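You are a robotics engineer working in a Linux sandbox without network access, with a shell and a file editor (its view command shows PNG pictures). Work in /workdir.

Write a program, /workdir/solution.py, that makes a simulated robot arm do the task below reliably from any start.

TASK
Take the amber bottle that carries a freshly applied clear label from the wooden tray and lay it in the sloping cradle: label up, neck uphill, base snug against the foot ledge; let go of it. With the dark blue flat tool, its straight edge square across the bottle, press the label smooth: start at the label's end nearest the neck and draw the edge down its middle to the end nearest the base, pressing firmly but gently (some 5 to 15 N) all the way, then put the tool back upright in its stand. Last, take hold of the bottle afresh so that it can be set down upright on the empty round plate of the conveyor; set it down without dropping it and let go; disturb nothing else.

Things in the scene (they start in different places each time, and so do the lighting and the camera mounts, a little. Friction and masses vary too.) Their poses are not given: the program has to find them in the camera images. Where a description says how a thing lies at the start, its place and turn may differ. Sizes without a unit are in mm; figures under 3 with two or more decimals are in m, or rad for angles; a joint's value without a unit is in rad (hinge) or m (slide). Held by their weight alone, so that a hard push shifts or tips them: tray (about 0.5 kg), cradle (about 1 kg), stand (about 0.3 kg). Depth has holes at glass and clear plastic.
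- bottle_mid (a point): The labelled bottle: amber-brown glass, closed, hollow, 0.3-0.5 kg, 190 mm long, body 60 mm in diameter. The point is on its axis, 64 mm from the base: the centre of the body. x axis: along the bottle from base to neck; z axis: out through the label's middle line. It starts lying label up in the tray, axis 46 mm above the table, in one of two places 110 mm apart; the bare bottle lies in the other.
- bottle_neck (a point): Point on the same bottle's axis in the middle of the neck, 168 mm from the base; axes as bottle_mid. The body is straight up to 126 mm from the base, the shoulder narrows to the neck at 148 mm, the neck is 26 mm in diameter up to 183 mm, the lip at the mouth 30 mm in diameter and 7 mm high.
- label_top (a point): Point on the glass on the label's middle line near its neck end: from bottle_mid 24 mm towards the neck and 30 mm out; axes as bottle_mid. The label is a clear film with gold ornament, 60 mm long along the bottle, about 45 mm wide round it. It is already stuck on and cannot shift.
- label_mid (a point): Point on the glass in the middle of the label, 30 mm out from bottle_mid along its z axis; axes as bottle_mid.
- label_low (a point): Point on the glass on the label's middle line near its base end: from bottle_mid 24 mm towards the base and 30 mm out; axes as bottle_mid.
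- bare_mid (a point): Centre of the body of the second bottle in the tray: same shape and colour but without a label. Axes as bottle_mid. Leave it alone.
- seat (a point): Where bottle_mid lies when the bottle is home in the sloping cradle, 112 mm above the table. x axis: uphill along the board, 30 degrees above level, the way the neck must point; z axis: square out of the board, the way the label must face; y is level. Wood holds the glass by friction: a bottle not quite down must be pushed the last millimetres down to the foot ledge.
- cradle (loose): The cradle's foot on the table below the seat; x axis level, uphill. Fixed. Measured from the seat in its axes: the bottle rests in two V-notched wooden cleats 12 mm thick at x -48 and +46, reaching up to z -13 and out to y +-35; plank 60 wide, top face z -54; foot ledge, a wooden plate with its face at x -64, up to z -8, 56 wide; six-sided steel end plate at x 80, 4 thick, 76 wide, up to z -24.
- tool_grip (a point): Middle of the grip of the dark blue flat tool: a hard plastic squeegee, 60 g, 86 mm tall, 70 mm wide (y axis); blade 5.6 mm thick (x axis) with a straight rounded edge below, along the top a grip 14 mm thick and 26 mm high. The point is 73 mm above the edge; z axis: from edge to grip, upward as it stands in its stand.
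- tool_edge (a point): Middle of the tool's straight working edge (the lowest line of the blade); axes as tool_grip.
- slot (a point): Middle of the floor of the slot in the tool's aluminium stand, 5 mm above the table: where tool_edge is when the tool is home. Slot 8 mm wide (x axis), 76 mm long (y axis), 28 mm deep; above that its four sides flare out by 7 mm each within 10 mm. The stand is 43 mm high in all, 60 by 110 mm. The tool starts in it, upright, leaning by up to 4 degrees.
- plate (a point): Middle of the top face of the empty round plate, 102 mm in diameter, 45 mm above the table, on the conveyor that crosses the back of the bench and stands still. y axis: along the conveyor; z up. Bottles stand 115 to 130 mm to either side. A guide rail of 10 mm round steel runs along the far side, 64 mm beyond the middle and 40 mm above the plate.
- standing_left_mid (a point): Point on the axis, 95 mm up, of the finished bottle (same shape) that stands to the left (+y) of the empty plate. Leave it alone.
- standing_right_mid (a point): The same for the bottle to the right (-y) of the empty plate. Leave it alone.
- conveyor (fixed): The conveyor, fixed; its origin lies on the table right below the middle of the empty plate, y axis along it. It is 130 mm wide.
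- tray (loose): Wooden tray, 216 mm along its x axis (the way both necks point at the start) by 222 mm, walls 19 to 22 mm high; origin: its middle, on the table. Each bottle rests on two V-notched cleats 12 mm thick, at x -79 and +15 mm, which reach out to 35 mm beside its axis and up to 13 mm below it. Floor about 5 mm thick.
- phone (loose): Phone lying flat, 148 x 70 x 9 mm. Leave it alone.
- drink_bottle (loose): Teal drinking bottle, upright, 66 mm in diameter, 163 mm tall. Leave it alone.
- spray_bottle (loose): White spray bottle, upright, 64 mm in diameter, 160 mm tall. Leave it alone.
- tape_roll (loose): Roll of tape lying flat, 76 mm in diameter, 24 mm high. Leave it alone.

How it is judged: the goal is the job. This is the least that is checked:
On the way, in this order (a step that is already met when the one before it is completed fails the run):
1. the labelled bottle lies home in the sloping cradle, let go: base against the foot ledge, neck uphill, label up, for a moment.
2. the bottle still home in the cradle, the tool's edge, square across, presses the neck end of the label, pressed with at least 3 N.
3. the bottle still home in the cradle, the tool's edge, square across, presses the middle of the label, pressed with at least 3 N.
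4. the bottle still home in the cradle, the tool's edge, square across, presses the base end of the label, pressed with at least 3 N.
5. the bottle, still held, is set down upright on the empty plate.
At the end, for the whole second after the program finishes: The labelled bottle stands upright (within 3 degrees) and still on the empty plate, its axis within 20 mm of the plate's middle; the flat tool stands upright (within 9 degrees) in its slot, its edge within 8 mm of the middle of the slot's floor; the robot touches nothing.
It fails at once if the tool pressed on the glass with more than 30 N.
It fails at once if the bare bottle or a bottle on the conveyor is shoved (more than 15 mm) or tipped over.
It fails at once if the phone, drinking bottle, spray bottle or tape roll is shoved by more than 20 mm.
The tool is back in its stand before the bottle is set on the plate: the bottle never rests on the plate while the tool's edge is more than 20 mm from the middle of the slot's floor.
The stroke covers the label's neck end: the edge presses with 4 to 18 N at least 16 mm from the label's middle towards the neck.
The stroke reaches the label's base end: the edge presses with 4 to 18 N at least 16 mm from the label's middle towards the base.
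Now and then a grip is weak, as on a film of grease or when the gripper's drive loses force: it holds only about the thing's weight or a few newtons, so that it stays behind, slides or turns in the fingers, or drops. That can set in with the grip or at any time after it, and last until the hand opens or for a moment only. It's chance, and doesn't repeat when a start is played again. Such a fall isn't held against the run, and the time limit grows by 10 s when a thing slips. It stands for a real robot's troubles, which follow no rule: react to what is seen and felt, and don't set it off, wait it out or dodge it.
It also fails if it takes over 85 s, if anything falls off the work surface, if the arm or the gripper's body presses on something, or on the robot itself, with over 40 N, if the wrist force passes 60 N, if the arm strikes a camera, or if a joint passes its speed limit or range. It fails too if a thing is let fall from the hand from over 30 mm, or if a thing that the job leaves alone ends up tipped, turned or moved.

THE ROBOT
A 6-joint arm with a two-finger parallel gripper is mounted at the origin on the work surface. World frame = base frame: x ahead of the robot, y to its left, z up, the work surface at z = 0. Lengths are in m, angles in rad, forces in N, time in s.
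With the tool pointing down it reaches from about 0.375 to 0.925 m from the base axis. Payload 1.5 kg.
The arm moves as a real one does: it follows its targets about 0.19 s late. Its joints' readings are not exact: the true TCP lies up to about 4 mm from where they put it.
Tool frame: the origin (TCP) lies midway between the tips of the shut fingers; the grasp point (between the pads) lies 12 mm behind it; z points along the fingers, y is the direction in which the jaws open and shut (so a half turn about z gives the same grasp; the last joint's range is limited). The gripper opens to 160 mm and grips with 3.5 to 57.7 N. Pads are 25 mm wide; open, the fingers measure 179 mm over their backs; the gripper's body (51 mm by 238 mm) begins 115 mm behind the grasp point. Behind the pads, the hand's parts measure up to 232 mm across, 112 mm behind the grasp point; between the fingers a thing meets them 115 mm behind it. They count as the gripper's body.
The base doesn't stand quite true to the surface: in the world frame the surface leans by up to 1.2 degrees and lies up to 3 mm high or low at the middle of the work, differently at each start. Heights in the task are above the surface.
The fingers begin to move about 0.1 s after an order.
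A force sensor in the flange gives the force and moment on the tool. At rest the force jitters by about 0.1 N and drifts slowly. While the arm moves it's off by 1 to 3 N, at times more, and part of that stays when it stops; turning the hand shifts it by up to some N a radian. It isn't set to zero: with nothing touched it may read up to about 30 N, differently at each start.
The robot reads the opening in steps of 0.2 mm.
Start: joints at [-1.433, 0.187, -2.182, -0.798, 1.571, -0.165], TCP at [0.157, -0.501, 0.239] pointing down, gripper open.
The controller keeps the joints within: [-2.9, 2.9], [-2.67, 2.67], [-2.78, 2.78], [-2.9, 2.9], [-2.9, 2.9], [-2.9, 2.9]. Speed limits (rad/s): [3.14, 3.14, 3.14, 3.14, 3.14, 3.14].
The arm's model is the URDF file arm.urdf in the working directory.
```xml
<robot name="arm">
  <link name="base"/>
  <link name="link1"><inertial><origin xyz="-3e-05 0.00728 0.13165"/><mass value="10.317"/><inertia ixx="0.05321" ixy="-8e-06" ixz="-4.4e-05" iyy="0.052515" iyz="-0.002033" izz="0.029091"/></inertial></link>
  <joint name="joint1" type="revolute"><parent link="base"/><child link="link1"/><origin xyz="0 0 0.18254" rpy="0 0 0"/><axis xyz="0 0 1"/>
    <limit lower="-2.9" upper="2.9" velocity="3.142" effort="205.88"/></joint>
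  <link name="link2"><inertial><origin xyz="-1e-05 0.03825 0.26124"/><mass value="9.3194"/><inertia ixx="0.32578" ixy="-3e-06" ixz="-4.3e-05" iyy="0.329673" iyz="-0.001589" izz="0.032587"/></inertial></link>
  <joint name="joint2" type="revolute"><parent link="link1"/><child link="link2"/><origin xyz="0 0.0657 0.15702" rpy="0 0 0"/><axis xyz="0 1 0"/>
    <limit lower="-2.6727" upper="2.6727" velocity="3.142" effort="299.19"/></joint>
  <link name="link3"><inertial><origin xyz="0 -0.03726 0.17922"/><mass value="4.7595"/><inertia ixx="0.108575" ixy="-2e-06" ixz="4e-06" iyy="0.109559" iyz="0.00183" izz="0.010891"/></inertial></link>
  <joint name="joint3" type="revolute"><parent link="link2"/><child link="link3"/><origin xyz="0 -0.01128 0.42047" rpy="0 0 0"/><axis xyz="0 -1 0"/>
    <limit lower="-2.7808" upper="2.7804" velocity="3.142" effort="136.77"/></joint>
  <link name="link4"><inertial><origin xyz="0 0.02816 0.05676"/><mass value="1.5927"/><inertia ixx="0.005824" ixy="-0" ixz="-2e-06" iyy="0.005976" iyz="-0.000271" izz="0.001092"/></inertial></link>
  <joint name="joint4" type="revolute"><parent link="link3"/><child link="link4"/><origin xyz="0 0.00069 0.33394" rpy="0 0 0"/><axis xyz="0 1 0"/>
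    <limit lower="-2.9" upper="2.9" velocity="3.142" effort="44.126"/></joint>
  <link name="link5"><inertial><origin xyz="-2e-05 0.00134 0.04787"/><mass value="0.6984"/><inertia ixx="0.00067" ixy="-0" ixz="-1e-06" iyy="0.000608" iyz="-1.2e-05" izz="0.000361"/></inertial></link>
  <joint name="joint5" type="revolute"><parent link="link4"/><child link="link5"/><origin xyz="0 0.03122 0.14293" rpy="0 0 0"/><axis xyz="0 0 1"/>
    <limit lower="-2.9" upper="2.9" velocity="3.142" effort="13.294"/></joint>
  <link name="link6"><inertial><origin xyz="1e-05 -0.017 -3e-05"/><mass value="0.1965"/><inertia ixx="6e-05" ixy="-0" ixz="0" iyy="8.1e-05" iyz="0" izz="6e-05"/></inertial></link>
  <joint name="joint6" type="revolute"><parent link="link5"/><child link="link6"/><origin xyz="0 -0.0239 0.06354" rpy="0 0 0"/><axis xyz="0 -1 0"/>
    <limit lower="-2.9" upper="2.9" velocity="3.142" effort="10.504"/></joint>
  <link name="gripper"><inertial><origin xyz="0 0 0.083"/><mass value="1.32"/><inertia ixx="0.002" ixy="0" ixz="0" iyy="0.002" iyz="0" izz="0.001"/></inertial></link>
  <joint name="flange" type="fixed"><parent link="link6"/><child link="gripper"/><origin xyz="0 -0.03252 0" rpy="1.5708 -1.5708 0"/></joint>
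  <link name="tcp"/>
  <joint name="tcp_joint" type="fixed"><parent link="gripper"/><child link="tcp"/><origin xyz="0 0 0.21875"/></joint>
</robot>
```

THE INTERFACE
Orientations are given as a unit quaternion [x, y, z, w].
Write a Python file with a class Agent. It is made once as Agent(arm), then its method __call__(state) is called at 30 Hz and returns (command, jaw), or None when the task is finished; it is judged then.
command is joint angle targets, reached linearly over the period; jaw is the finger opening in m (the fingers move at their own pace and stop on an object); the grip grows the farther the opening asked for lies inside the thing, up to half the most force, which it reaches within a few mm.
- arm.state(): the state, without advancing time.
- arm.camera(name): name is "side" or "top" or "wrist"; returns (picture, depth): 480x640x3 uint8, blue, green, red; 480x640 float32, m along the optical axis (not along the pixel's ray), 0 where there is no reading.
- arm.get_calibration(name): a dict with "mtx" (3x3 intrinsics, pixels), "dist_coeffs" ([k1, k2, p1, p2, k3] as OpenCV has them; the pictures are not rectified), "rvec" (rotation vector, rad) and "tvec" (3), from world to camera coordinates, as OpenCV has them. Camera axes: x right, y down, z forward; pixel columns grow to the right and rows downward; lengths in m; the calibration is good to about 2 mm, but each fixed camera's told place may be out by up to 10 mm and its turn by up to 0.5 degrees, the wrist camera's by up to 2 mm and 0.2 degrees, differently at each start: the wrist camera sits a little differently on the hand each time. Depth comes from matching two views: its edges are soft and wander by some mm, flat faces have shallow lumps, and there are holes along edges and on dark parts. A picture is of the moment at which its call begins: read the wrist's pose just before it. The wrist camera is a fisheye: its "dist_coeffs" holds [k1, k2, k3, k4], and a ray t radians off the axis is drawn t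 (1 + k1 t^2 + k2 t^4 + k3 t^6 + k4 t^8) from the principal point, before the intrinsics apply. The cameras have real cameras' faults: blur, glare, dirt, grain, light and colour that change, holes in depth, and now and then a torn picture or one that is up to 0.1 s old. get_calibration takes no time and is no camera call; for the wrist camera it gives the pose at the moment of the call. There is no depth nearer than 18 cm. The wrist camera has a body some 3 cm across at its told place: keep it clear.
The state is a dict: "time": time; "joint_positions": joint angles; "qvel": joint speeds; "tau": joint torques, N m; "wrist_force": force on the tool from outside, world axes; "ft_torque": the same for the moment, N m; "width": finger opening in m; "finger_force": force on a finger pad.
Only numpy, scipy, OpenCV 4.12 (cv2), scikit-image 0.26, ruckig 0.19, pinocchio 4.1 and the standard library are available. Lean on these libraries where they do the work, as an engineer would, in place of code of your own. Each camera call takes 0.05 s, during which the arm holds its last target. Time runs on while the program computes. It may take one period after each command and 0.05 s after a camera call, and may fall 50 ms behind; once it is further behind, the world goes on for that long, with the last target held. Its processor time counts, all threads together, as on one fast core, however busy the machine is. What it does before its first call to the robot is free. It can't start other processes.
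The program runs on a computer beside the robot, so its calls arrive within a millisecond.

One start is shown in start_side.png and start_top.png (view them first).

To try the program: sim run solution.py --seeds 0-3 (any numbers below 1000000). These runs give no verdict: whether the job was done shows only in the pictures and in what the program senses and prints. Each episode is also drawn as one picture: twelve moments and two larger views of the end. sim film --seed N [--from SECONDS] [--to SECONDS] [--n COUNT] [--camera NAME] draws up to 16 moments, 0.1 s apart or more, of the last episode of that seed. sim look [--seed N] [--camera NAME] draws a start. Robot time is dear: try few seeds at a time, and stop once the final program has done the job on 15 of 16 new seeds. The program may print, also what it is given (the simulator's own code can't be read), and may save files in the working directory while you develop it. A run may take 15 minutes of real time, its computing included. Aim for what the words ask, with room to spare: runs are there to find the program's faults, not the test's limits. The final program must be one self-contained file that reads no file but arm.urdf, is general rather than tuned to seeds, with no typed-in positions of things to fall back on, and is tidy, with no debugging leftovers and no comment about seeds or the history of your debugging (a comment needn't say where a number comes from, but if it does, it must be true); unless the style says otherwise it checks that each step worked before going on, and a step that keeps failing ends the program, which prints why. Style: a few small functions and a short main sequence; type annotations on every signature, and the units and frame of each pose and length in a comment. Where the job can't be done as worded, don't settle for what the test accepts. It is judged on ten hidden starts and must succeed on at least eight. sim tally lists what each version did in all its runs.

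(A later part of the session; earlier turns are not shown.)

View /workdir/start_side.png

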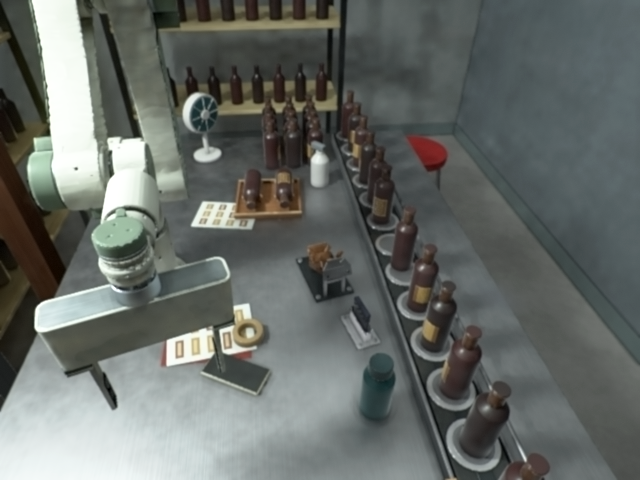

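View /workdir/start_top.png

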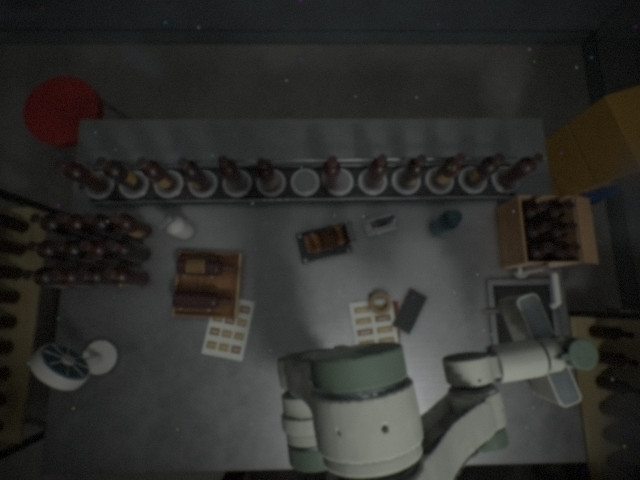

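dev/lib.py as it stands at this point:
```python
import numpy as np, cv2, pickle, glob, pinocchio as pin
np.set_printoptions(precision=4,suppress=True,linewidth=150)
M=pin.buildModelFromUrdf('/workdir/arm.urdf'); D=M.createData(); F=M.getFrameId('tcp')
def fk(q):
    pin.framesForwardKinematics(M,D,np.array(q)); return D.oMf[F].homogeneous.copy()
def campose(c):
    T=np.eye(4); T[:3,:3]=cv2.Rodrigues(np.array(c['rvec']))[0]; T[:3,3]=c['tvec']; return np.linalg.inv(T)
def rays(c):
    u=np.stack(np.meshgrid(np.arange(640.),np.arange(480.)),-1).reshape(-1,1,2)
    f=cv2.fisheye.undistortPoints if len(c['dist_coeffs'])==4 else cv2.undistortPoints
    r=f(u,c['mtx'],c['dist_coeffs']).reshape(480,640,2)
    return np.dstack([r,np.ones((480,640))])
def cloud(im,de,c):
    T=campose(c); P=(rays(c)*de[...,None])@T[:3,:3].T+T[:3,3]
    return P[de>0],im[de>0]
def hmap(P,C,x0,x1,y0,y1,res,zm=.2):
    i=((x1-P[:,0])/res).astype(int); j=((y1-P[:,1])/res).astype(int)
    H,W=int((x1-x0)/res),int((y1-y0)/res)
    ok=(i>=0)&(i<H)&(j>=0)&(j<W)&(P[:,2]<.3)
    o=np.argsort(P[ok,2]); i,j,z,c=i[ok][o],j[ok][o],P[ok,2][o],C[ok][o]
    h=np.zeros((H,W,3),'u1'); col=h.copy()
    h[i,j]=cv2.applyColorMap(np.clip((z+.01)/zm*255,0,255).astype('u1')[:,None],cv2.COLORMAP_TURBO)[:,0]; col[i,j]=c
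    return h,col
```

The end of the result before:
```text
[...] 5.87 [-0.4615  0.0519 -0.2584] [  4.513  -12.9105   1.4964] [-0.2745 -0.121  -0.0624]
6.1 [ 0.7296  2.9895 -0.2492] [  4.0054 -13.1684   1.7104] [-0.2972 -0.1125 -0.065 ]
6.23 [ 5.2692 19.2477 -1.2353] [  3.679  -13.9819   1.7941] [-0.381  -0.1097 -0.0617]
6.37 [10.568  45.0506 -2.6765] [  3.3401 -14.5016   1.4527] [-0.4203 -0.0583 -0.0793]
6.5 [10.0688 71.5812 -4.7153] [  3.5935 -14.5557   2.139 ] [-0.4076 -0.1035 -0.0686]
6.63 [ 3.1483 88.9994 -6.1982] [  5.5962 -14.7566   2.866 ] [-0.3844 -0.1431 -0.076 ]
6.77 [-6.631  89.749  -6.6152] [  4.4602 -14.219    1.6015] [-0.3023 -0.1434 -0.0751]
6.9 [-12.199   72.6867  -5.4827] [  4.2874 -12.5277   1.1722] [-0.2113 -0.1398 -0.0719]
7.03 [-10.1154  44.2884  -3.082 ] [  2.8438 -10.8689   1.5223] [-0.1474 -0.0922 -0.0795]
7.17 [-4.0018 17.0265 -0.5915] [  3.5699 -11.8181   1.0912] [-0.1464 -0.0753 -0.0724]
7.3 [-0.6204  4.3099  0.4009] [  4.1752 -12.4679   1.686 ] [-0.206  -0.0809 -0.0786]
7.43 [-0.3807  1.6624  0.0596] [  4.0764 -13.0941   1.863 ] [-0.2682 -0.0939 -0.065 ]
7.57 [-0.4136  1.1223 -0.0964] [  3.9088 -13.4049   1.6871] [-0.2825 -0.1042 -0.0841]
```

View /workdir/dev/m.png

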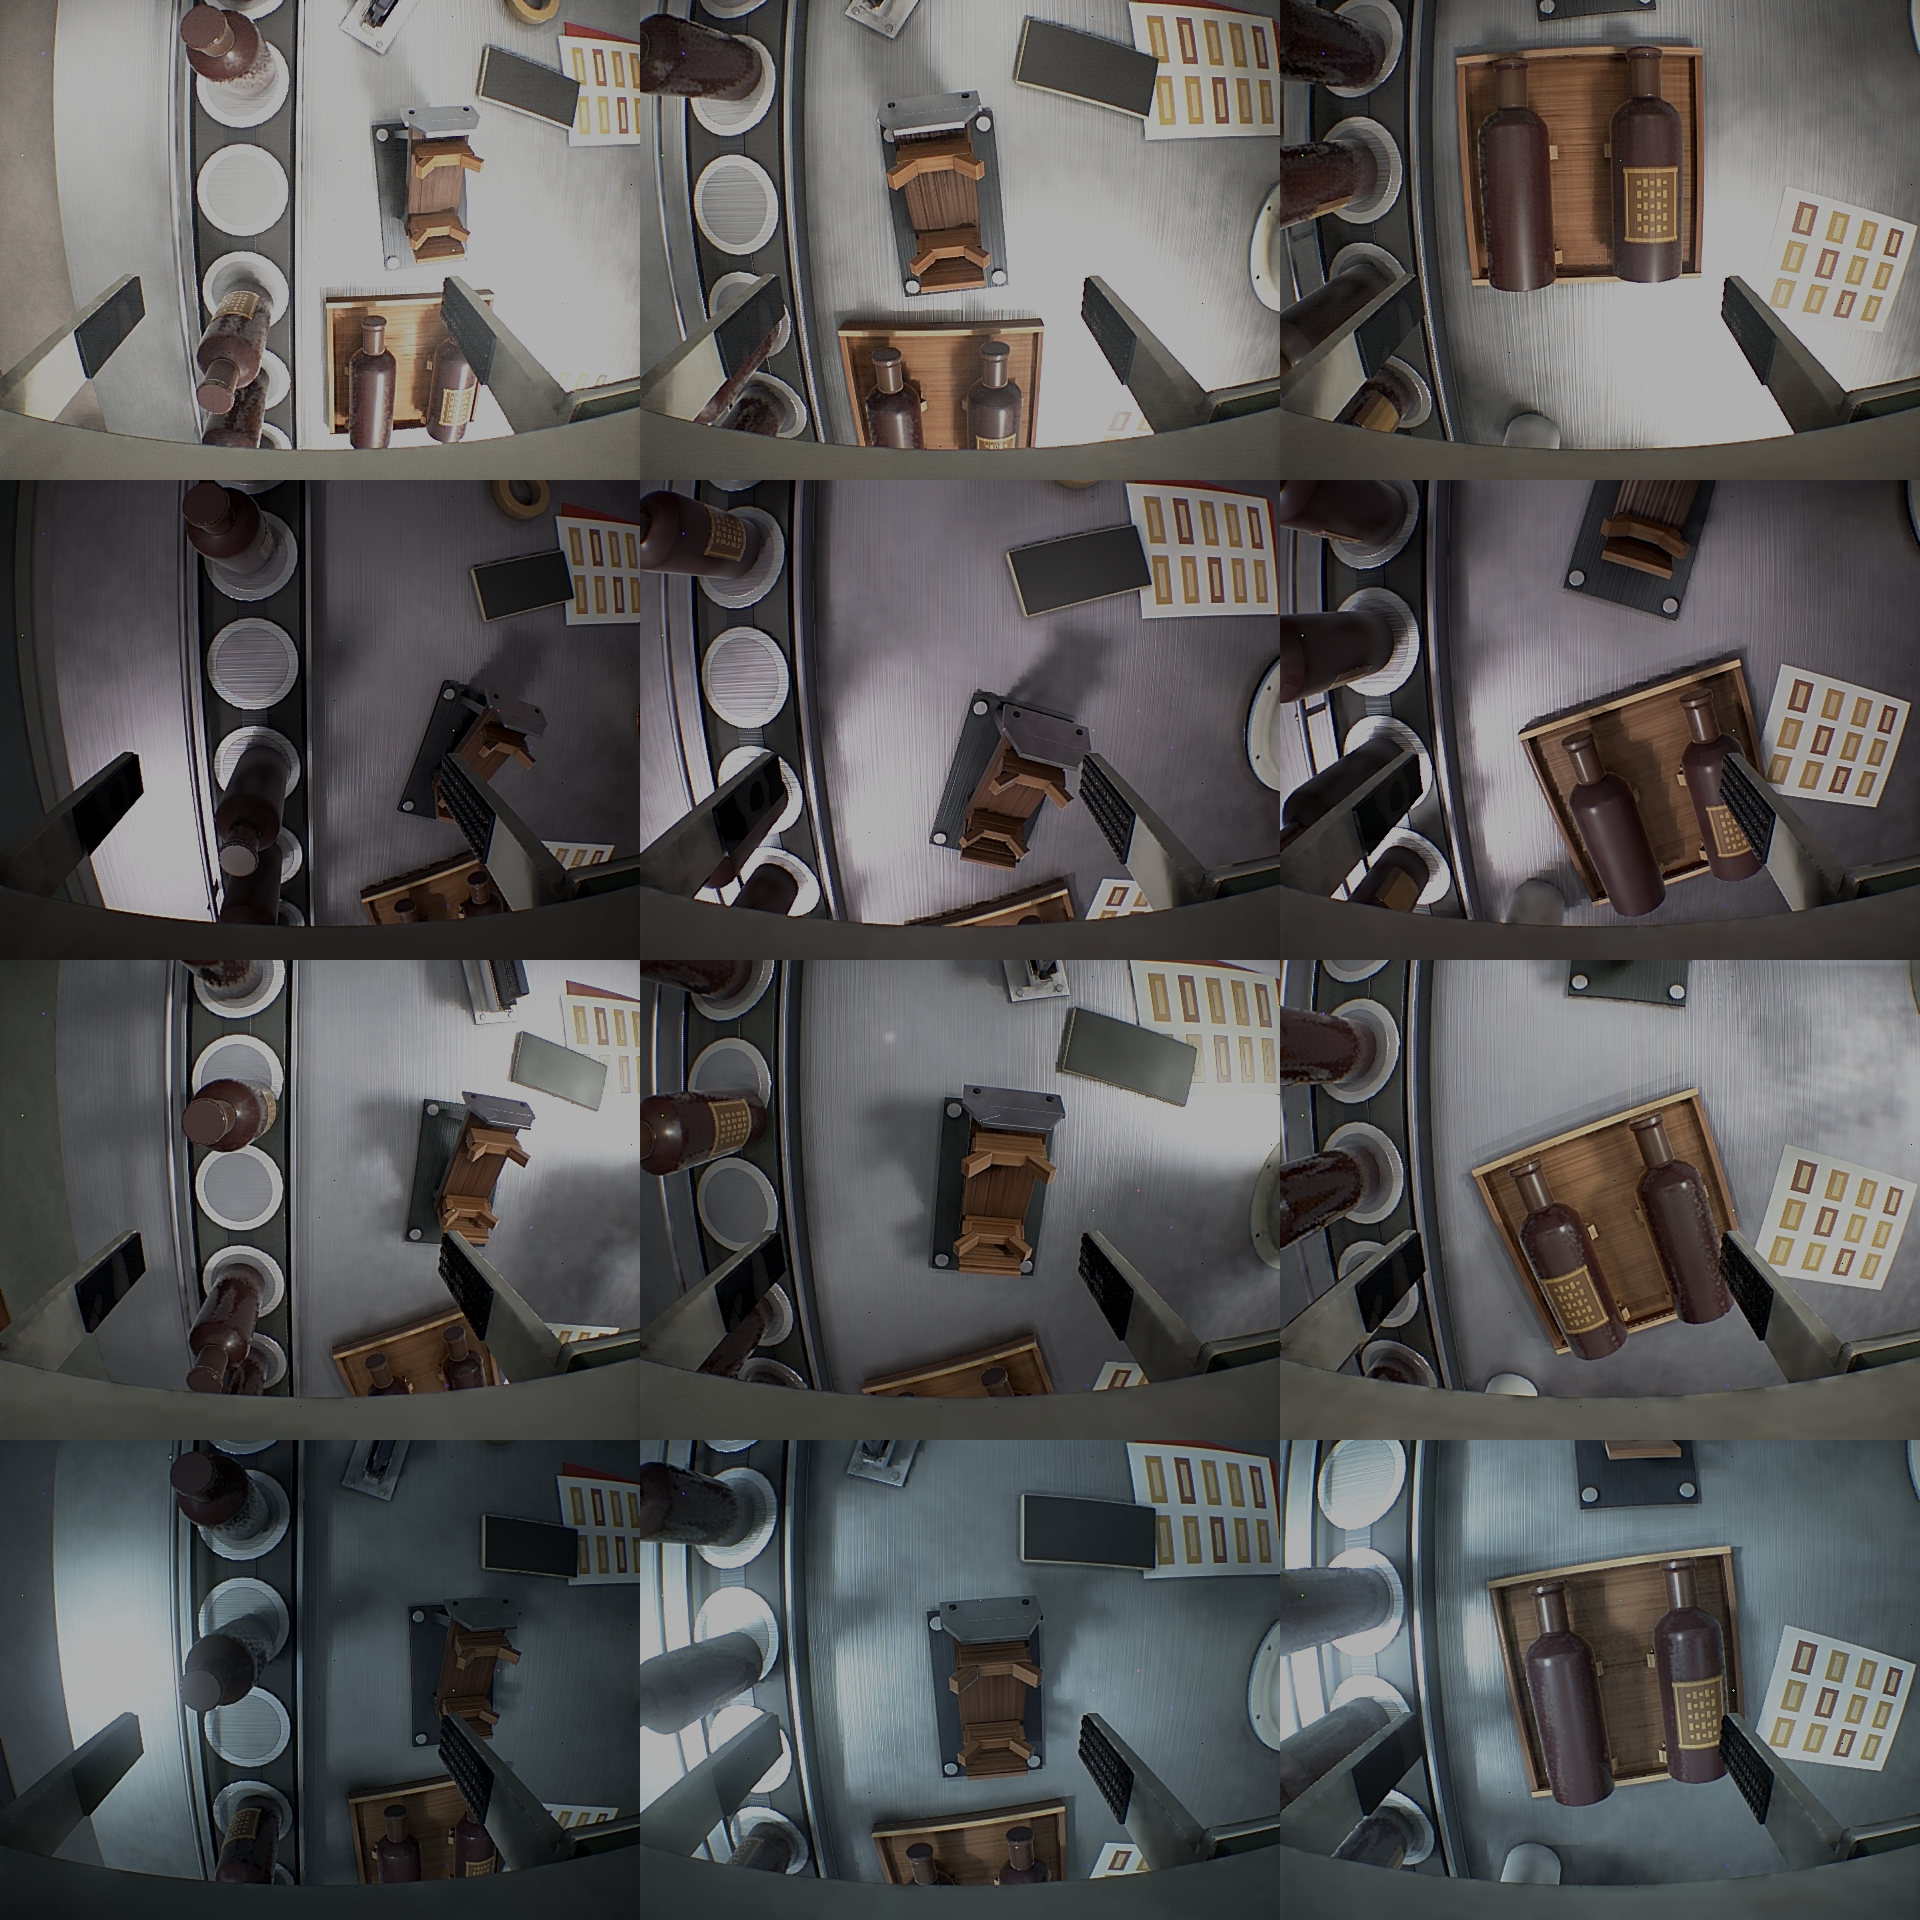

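```bash
cd /workdir; python3 -c "
import sys; sys.path.insert(0,'dev')
from lib import *
rows=[]
for f in sorted(glob.glob('data/a*.pkl')):
    d=pickle.load(open(f,'rb'))
    row=[]
    P,C=cloud(*d['plate'][0][:3]); h,c=hmap(P,C,.4,.85,-.25,.25,.0015,.25); row+=[h,c]
    P,C=cloud(*d['cradle'][0][:3]); h,c=hmap(P,C,.35,.65,-.2,.15,.001,.15); row+=[h]
    P,C=cloud(*d['stand'][0][:3]); h,c=hmap(P,C,.4,.7,-.42,-.15,.001,.1); row+=[h,c]
    P,C=cloud(*d['tray'][0][:3]); h,c=hmap(P,C,.33,.63,.1,.42,.001,.1); row+=[h]
    rows.append(np.hstack([cv2.resize(r,(r.shape[1],300),interpolation=0) for r in row]))
cv2.imwrite('dev/m.png',np.vstack(rows))
rows=[]
for f in sorted(glob.glob('data/a*.pkl')):
    d=pickle.load(open(f,'rb'))
    rows.append(np.hstack([cv2.resize(d['stand'][0][0][:300,120:420],None,fx=2,fy=2),cv2.resize(d['cradle'][0][0][60:360,170:470],None,fx=2,fy=2)]))
cv2.imwrite('dev/m2.png',np.vstack(rows[:3]))
"
```

View /workdir/dev/m.png

View /workdir/dev/m2.png

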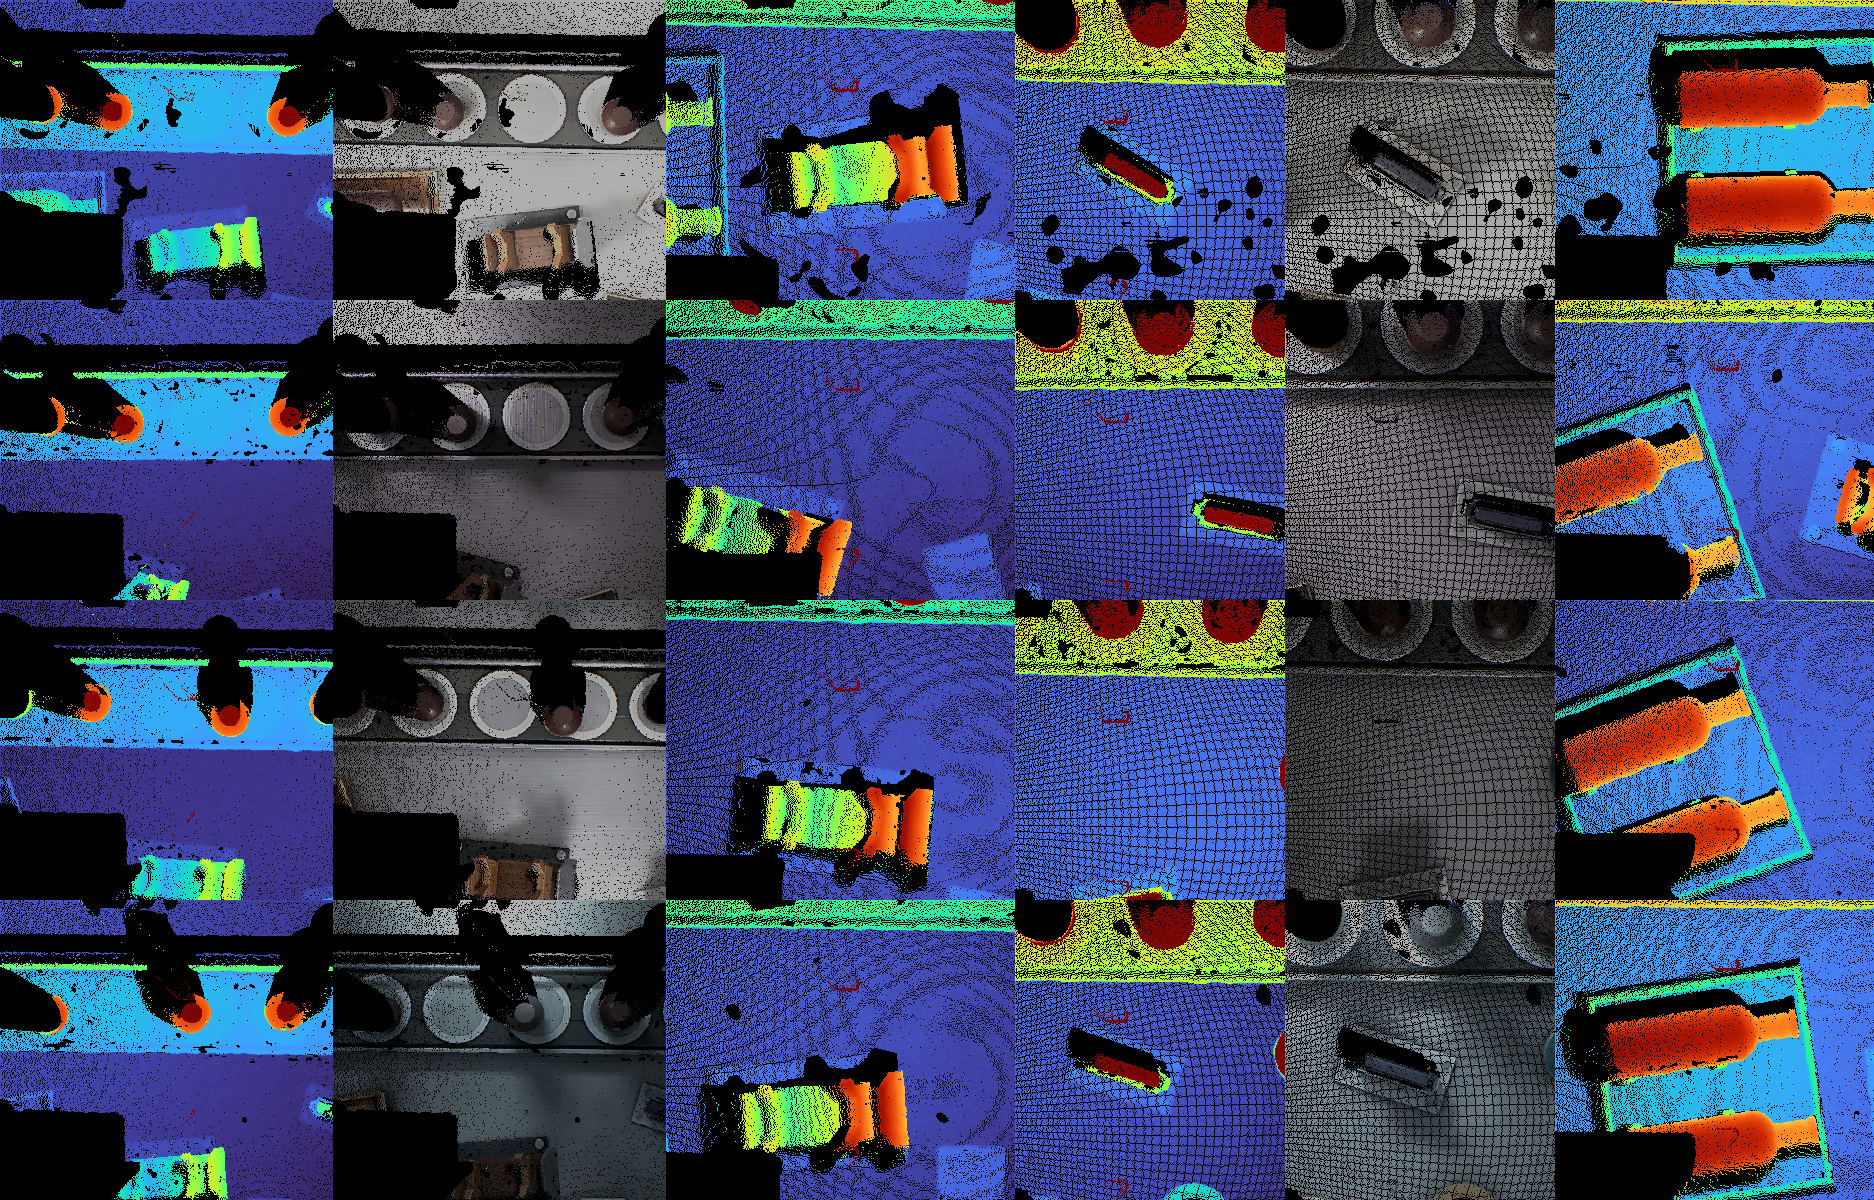

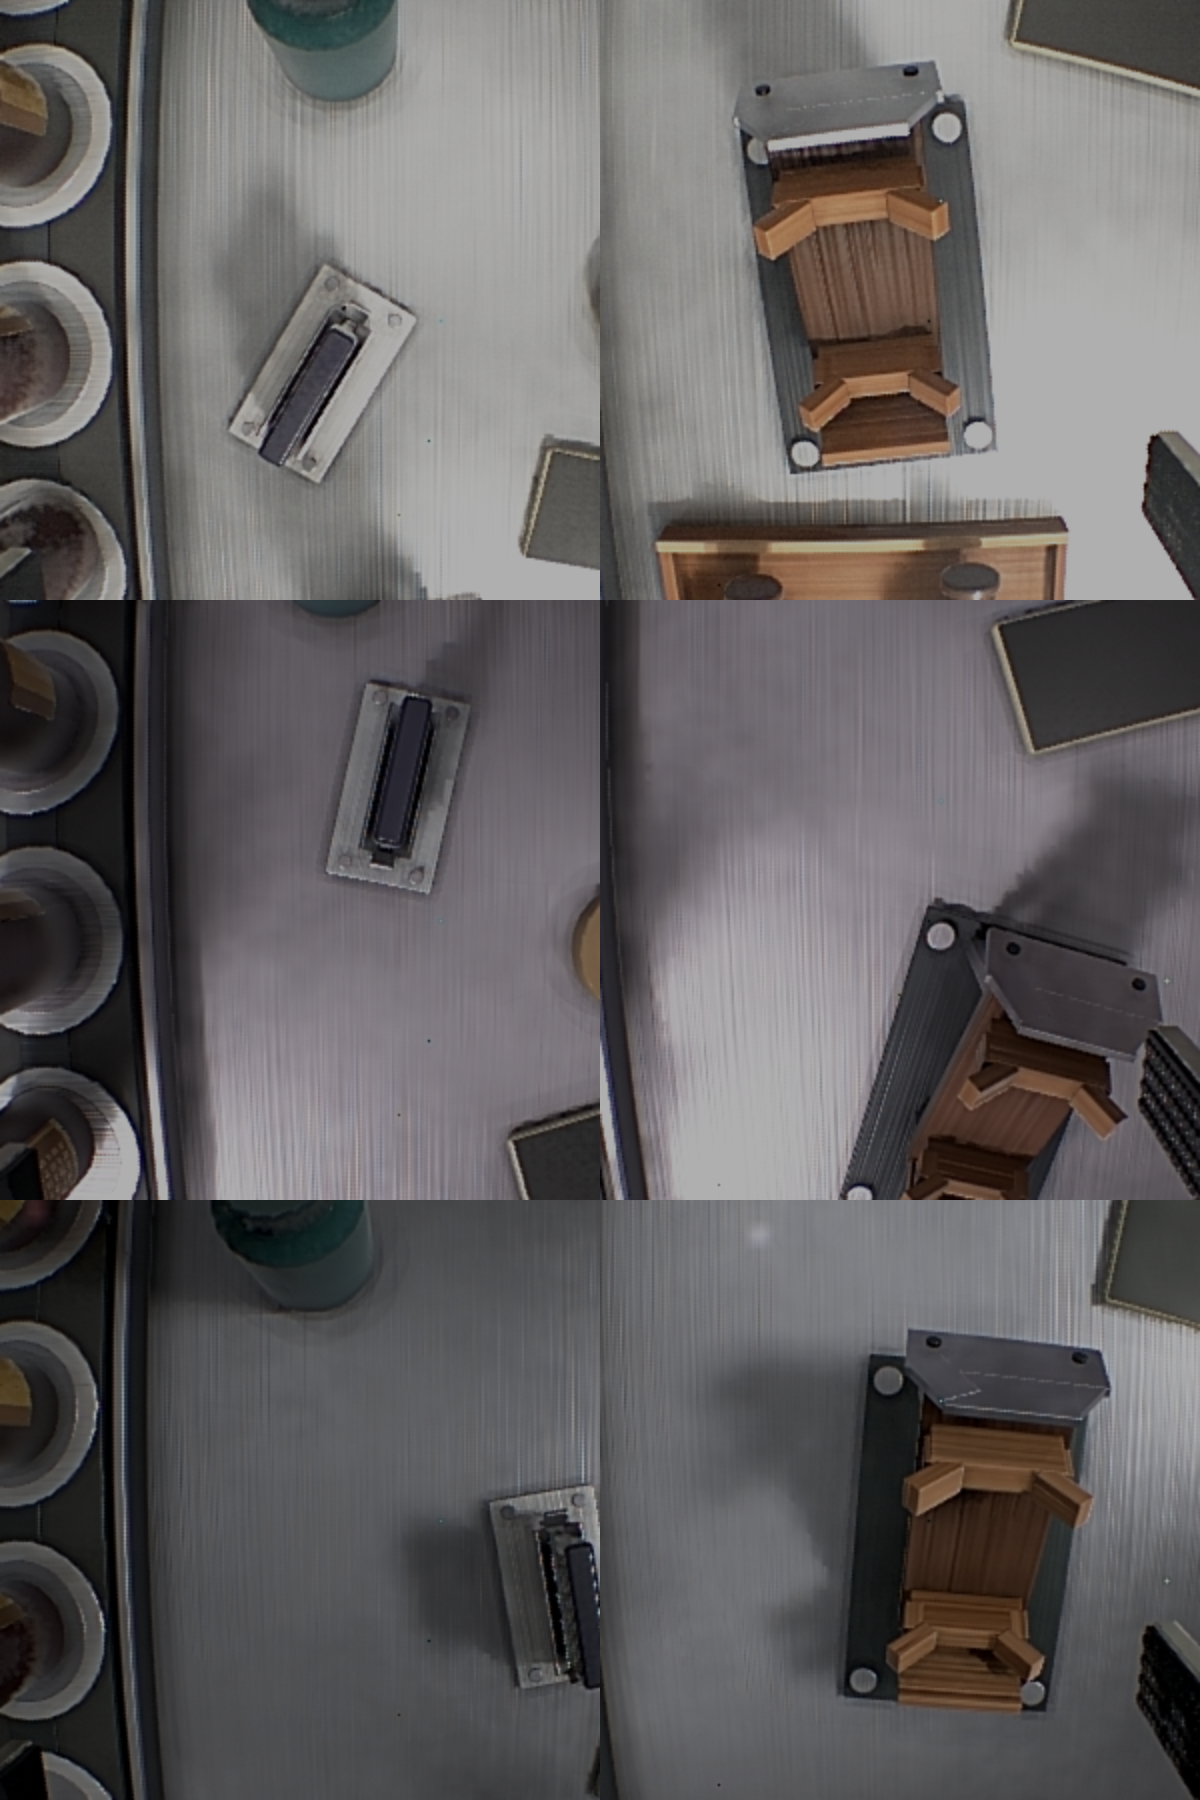

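```bash
cd /workdir; cat > dev/per.py <<'E'
from __future__ import annotations
from dataclasses import dataclass
import cv2, numpy as np
from scipy import ndimage
from scipy.optimize import least_squares
from scipy.spatial.transform import Rotation
MM=1e-3
def pose(x=0.,y=0.,z=0.,roll=0.,pitch=0.,yaw=0.):
    T=np.eye(4); T[:3,:3]=Rotation.from_euler('xyz',[roll,pitch,yaw]).as_matrix(); T[:3,3]=x,y,z; return T
def to_world(T,p): return p@T[:3,:3].T+T[:3,3]
def to_local(T,p): return (p-T[:3,3])@T[:3,:3]
def box(p,x,y,z):
    lo,hi=np.array([x,y,z]).T*MM
    d=np.maximum(lo-p,p-hi)
    return np.linalg.norm(np.maximum(d,0),axis=-1)+np.minimum(d.max(-1),0)
SEAT=pose(z=.112,pitch=-np.radians(30))
def bottle(p):
    x=p[...,0]/MM; r=np.hypot(p[...,1],p[...,2])/MM
    side=(r-np.interp(x,[62,68,76,84,118,119],[30,28.5,22.5,13,13,15]))*np.interp(x,[60,76,84,86],[1,.7,.7,1])
    d=np.stack([side,abs(x-31)-95],-1)
    return MM*(np.linalg.norm(np.maximum(d,0),axis=-1)+np.minimum(d.max(-1),0))
def cradle(p):
    s=to_local(SEAT,p); s[...,1]=abs(s[...,1])
    arm=to_local(pose(roll=np.radians(45)),s)
    parts=[box(s,(-72,78),(-30,30),(-64,-54)),box(s,(-72,-64),(-28,28),(-60,-8)),box(s,(78,82),(-38,38),(-75,-36)),box(s,(78,82),(-26,26),(-40,-24))]
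    for x in (-48,46):
        parts+=[box(s,(x-6,x+6),(-26,26),(-54,-33)),box(arm,(x-6,x+6),(-12,12),(-38,-30))]
    return np.min(parts,0)
def tool(p):
    return np.minimum(box(p,(-7,7),(-35,35),(60,86)),box(p,(-2.8,2.8),(-35,35),(0,60)))
def stand(p):
    return np.minimum(box(p,(-30,30),(-55,55),(0,5)),np.maximum(box(p,(-13,13),(-47,47),(0,43)),-box(p,(-7,7),(-41,41),(5,60))))
def fit_table(P):
    P=P[abs(P[:,2])<.04][::7]; A=np.c_[P[:,:2],np.ones(len(P))]
    c=np.array([0,0,np.median(P[:,2])])
    for tol in (.015,.008,.004,.003,.002):
        ok=abs(A@c-P[:,2])<tol; c=np.linalg.lstsq(A[ok],P[ok,2],rcond=None)[0]
    return pose(z=c[2],roll=c[1],pitch=-c[0])
def fit(sdf,P,T,free,n=1200):
    for reach in (.025,.008):
        Q=P[np.linalg.norm(P-T[:3,3],axis=1)<.16]
        Q=Q[sdf(to_local(T,Q))<reach]; Q=to_local(T,Q[::max(1,len(Q)//n)])
        def step(v):
            a=np.zeros(6); a[free]=v; return pose(*a)
        r=least_squares(lambda v:sdf(to_local(step(v),Q)),np.zeros(len(free)),loss='cauchy',f_scale=reach/5,x_scale=np.array([1,1,1,15,15,15])[free]*.01,max_nfev=15,ftol=1e-4)
        T=T@step(r.x)
    return T,np.median(abs(r.fun)),Q,r.fun
CELL=.005
def feat(h):
    a=np.minimum(h,.17)*np.pi/.1
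    return np.nan_to_num(np.dstack([np.cos(a),np.sin(a),np.cos(2.5*a),np.sin(2.5*a)])).astype('f4')
def heightmap(P):
    ij=np.round((P[:,:2]-(.25,-.7))/CELL).astype(int); H=np.full((140,280),np.nan)
    ok=(ij>=0).all(1)&(ij<H.shape).all(1); np.fmax.at(H,tuple(ij[ok].T),P[ok,2]); return H
def template(sdf,margin=3):
    g=np.arange(-28,29)*CELL; z=np.arange(0,.24,.002)
    p=np.stack(np.meshgrid(g,g,z,indexing='ij'),-1)
    h=((sdf(p)<.001)*z).max(-1)
    m=ndimage.binary_dilation(h>0,iterations=margin)
    return feat(h)*m[...,None]/np.float32(2*m.sum())
def match(F,t,yaws):
    best=[]
    for a in yaws:
        k=cv2.warpAffine(t,cv2.getRotationMatrix2D((28,28),a,1),(57,57))
        best.append(cv2.filter2D(F[...,0],-1,k[...,0])+sum(cv2.filter2D(F[...,c],-1,k[...,c]) for c in (1,2,3)))
    S=np.array(best); out=[]
    for _ in range(3):
        a,i,j=np.unravel_index(S.argmax(),S.shape); out.append((S.max(),pose(.25+i*CELL,-.7+j*CELL,yaw=np.radians(yaws[a]))))
        S[:,max(i-10,0):i+11,max(j-10,0):j+11]=-1
    return out
E
cat > dev/t1.py <<'E'
import sys,time; sys.path.insert(0,'dev')
from lib import *
from per import *
def s(T): return np.r_[T[:3,3]*1e3,Rotation.from_matrix(T[:3,:3]).as_euler('xyz',degrees=True)].round(1)
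tb=template(lambda p:bottle(p-(0,0,.046)));tc=template(cradle);ts=template(lambda p:np.minimum(stand(p),tool(p-(0,0,.005))));tp=template(lambda p:box(p,(-60,60),(-65,65),(0,43)),1)
for f in sorted(glob.glob('data/a*.pkl')):
    d=pickle.load(open(f,'rb')); print(f)
    P,C=cloud(*d['top'][0][:3]); P=P[(abs(P[:,1])<.5)&(P[:,0]>.2)&(P[:,0]<.95)]; tab=fit_table(P); print('top table',s(tab))
    F=feat(heightmap(to_local(tab,P)))
    res={}
    for n,t,y in (('tray',tb,range(0,360,12)),('cradle',tc,range(0,360,12)),('stand',ts,range(0,180,12)),('plate',tp,[0])):
        t0=time.time(); r=match(F,t,y); res[n]=r; print(n,[(round(float(a),2),s(T)[[0,1,5]]) for a,T in r],round(time.time()-t0,2))
    for v in ('stand','plate','cradle','tray'):
        P,C=cloud(*d[v][0][:3]); tab=fit_table(P); print(' ',v,'table',s(tab))
        P=P[to_local(tab,P)[:,2]>.025]
        for n,sdf,T0,free in (('cradle',cradle,res['cradle'][0][1],[0,1,2,5]),('b0',bottle,res['tray'][0][1]@pose(z=.046),[0,1,2,4,5]),('b1',bottle,res['tray'][1][1]@pose(z=.046),[0,1,2,4,5]),('tool',tool,res['stand'][0][1]@pose(z=.005),[0,1,2,5])):
            if v in {'cradle':('cradle','plate'),'b0':('tray',),'b1':('tray',),'tool':('stand',)}[n]:
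                try:
                    t0=time.time();T,e,Q,r=fit(sdf,P[to_local(tab,P)[:,2]>.06] if n=='tool' else P,tab@T0,free); print('    ',n,s(np.linalg.inv(tab)@T),round(e*1e3,2),len(Q),round(time.time()-t0,2))
                except Exception as e: print(n,e)
E
python3 dev/t1.py
```

```text
data/a0.pkl
top table [0.  0.  7.9 0.7 0.2 0. ]
tray [(0.68, array([430., 220., -84.])), (0.66, array([540., 225., -84.])), (0.57, array([545., 170., 108.]))] 0.34
cradle [(0.67, array([480., -35., -84.])), (0.47, array([435., 205.,  96.])), (0.43, array([540., 210.,  84.]))] 0.33
stand [(0.78, array([ 315., -185.,   84.])), (0.78, array([255., 180.,  96.])), (0.78, array([ 380., -190.,  132.]))] 0.16
plate [(0.83, array([685., -75.,   0.])), (0.81, array([685., -20.,   0.])), (0.57, array([ 685., -130.,    0.]))] 0.01
  stand table [ 0.   0.   2.4  0.8 -0.5 -0. ]
     tool [ 315. -185.    5.    0.    0.   84.] nan 0 0.01
  plate table [ 0.   0.   1.3  0.9 -0.5 -0. ]
     cradle [477.1 -30.6  -0.4   0.    0.  -83.8] 0.54 1286 0.06
  cradle table [ 0.   0.   2.4  0.7 -0.4  0. ]
     cradle [476.2 -31.5  -0.2   0.    0.  -83.5] 0.46 1214 0.07
  tray table [ 0.   0.   1.4  1.1 -0.3 -0. ]
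     b0 [423.7 224.9  46.1   0.   -0.  -88.3] 0.49 1280 0.02
     b1 [533.4 231.6  45.8   0.   -0.1 -88.5] 0.48 1258 0.02
data/a3.pkl
top table [ 0.   0.  -8.8  0.  -1.   0. ]
tray [(0.71, array([340., 350., -72.])), (0.67, array([445., 385., -72.])), (0.55, array([365., 295., 120.]))] 0.31
cradle [(0.68, array([ 420.,   70., -108.])), (0.45, array([350., 330., 108.])), (0.41, array([450., 370., 108.]))] 0.31
stand [(0.78, array([265., 180.,  48.])), (0.77, array([ 355., -160.,  108.])), (0.77, array([ 255., -275.,  168.]))] 0.15
plate [(0.82, array([670., -95.,   0.])), (0.8, array([670., -40.,   0.])), (0.52, array([725., -85.,   0.]))] 0.01
  stand table [  0.    0.  -12.6   0.4  -1.6   0. ]
     tool [265. 180.   5.   0.   0.  48.] nan 0 0.0
  plate table [  0.    0.  -13.5   0.6  -1.6  -0. ]
     cradle [ 423.5   78.4   -0.1    0.     0.  -106.5] 0.59 1341 0.04
  cradle table [  0.    0.  -12.5   0.5  -1.5   0. ]
     cradle [ 423.    77.7    0.2    0.     0.  -106.1] 0.5 1313 0.07
  tray table [  0.    0.  -13.4   0.8  -1.4   0. ]
     b0 [341.4 358.1  47.9  -0.    1.1 -71.2] 0.49 2146 0.02
     b1 [444.5 395.   45.6  -0.   -0.2 -70.9] 0.49 1202 0.01
data/a4.pkl
top table [ 0.   0.   7.4 -0.1  0.9  0. ]
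tray [(0.69, array([380., 300., -72.])), (0.66, array([480., 345., -72.])), (0.56, array([390., 245.,  96.]))] 0.31
cradle [(0.66, array([425.,  -5., -96.])), (0.46, array([385., 285., 108.])), (0.41, array([490., 325., 108.]))] 0.3
stand [(0.83, array([ 385., -265.,   12.])), (0.77, array([250., 125.,  84.])), (0.77, array([ 315., -160.,    0.]))] 0.15
plate [(0.8, array([680.,   5.,   0.])), (0.55, array([680.,  60.,   0.])), (0.51, array([ 675., -180.,    0.]))] 0.01
  stand table [ 0.   0.   6.  -0.1  0.3 -0. ]
     tool [ 394.7 -262.     4.6    0.     0.    10.7] 0.54 1263 0.01
  plate table [0.  0.  5.  0.  0.3 0. ]
     cradle [432.   -5.7  -0.1   0.    0.  -94.6] 0.56 1330 0.05
  cradle table [ 0.   0.   6.1 -0.1  0.4  0. ]
     cradle [431.5  -6.2  -0.1   0.    0.  -95.2] 0.45 1224 0.05
  tray table [0.  0.  5.  0.3 0.5 0. ]
     b0 [382.9 307.   45.3  -0.   -0.3 -70. ] 0.49 1404 0.02
     b1 [485.7 346.6  46.   -0.    0.1 -70.1] 0.48 1250 0.02
data/a7.pkl
top table [ 0.   0.  -3.6  0.8 -0.8  0. ]
tray [(0.7, array([380., 270., -84.])), (0.65, array([485., 295., -84.])), (0.56, array([390., 215., 108.]))] 0.31
cradle [(0.68, array([430.,  15., -84.])), (0.45, array([380., 260.,  96.])), (0.42, array([490., 280.,  96.]))] 0.31
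stand [(0.77, array([250., 290.,   0.])), (0.77, array([ 350., -160.,   84.])), (0.77, array([ 250., -265.,    0.]))] 0.15
plate [(0.81, array([680.,  75.,   0.])), (0.53, array([680.,  20.,   0.])), (0.52, array([680., 130.,   0.]))] 0.01
  stand table [ 0.   0.  -2.7  1.1 -0.9  0. ]
     tool [250. 290.   5.  -0.   0.   0.] nan 0 0.0
  plate table [ 0.   0.  -3.7  1.2 -0.8  0. ]
     cradle [434.5  19.7   0.2   0.    0.  -85.2] 0.59 1347 0.06
  cradle table [ 0.   0.  -2.8  1.1 -0.8  0. ]
     cradle [434.4  18.9   0.2   0.    0.  -85.6] 0.45 1299 0.07
  tray table [ 0.   0.  -4.1  1.5 -0.7  0. ]
     b0 [380.6 281.9  46.2   0.    0.2 -81.1] 0.47 1306 0.02
     b1 [489.  302.7  45.8   0.   -0.  -81.4] 0.44 1246 0.02
numpy/_core/fromnumeric.py:3860: RuntimeWarning: Mean of empty slice.
  return _methods._mean(a, axis=axis, dtype=dtype,
numpy/_core/_methods.py:144: RuntimeWarning: invalid value encountered in scalar divide
  ret = ret.dtype.type(ret / rcount)
```

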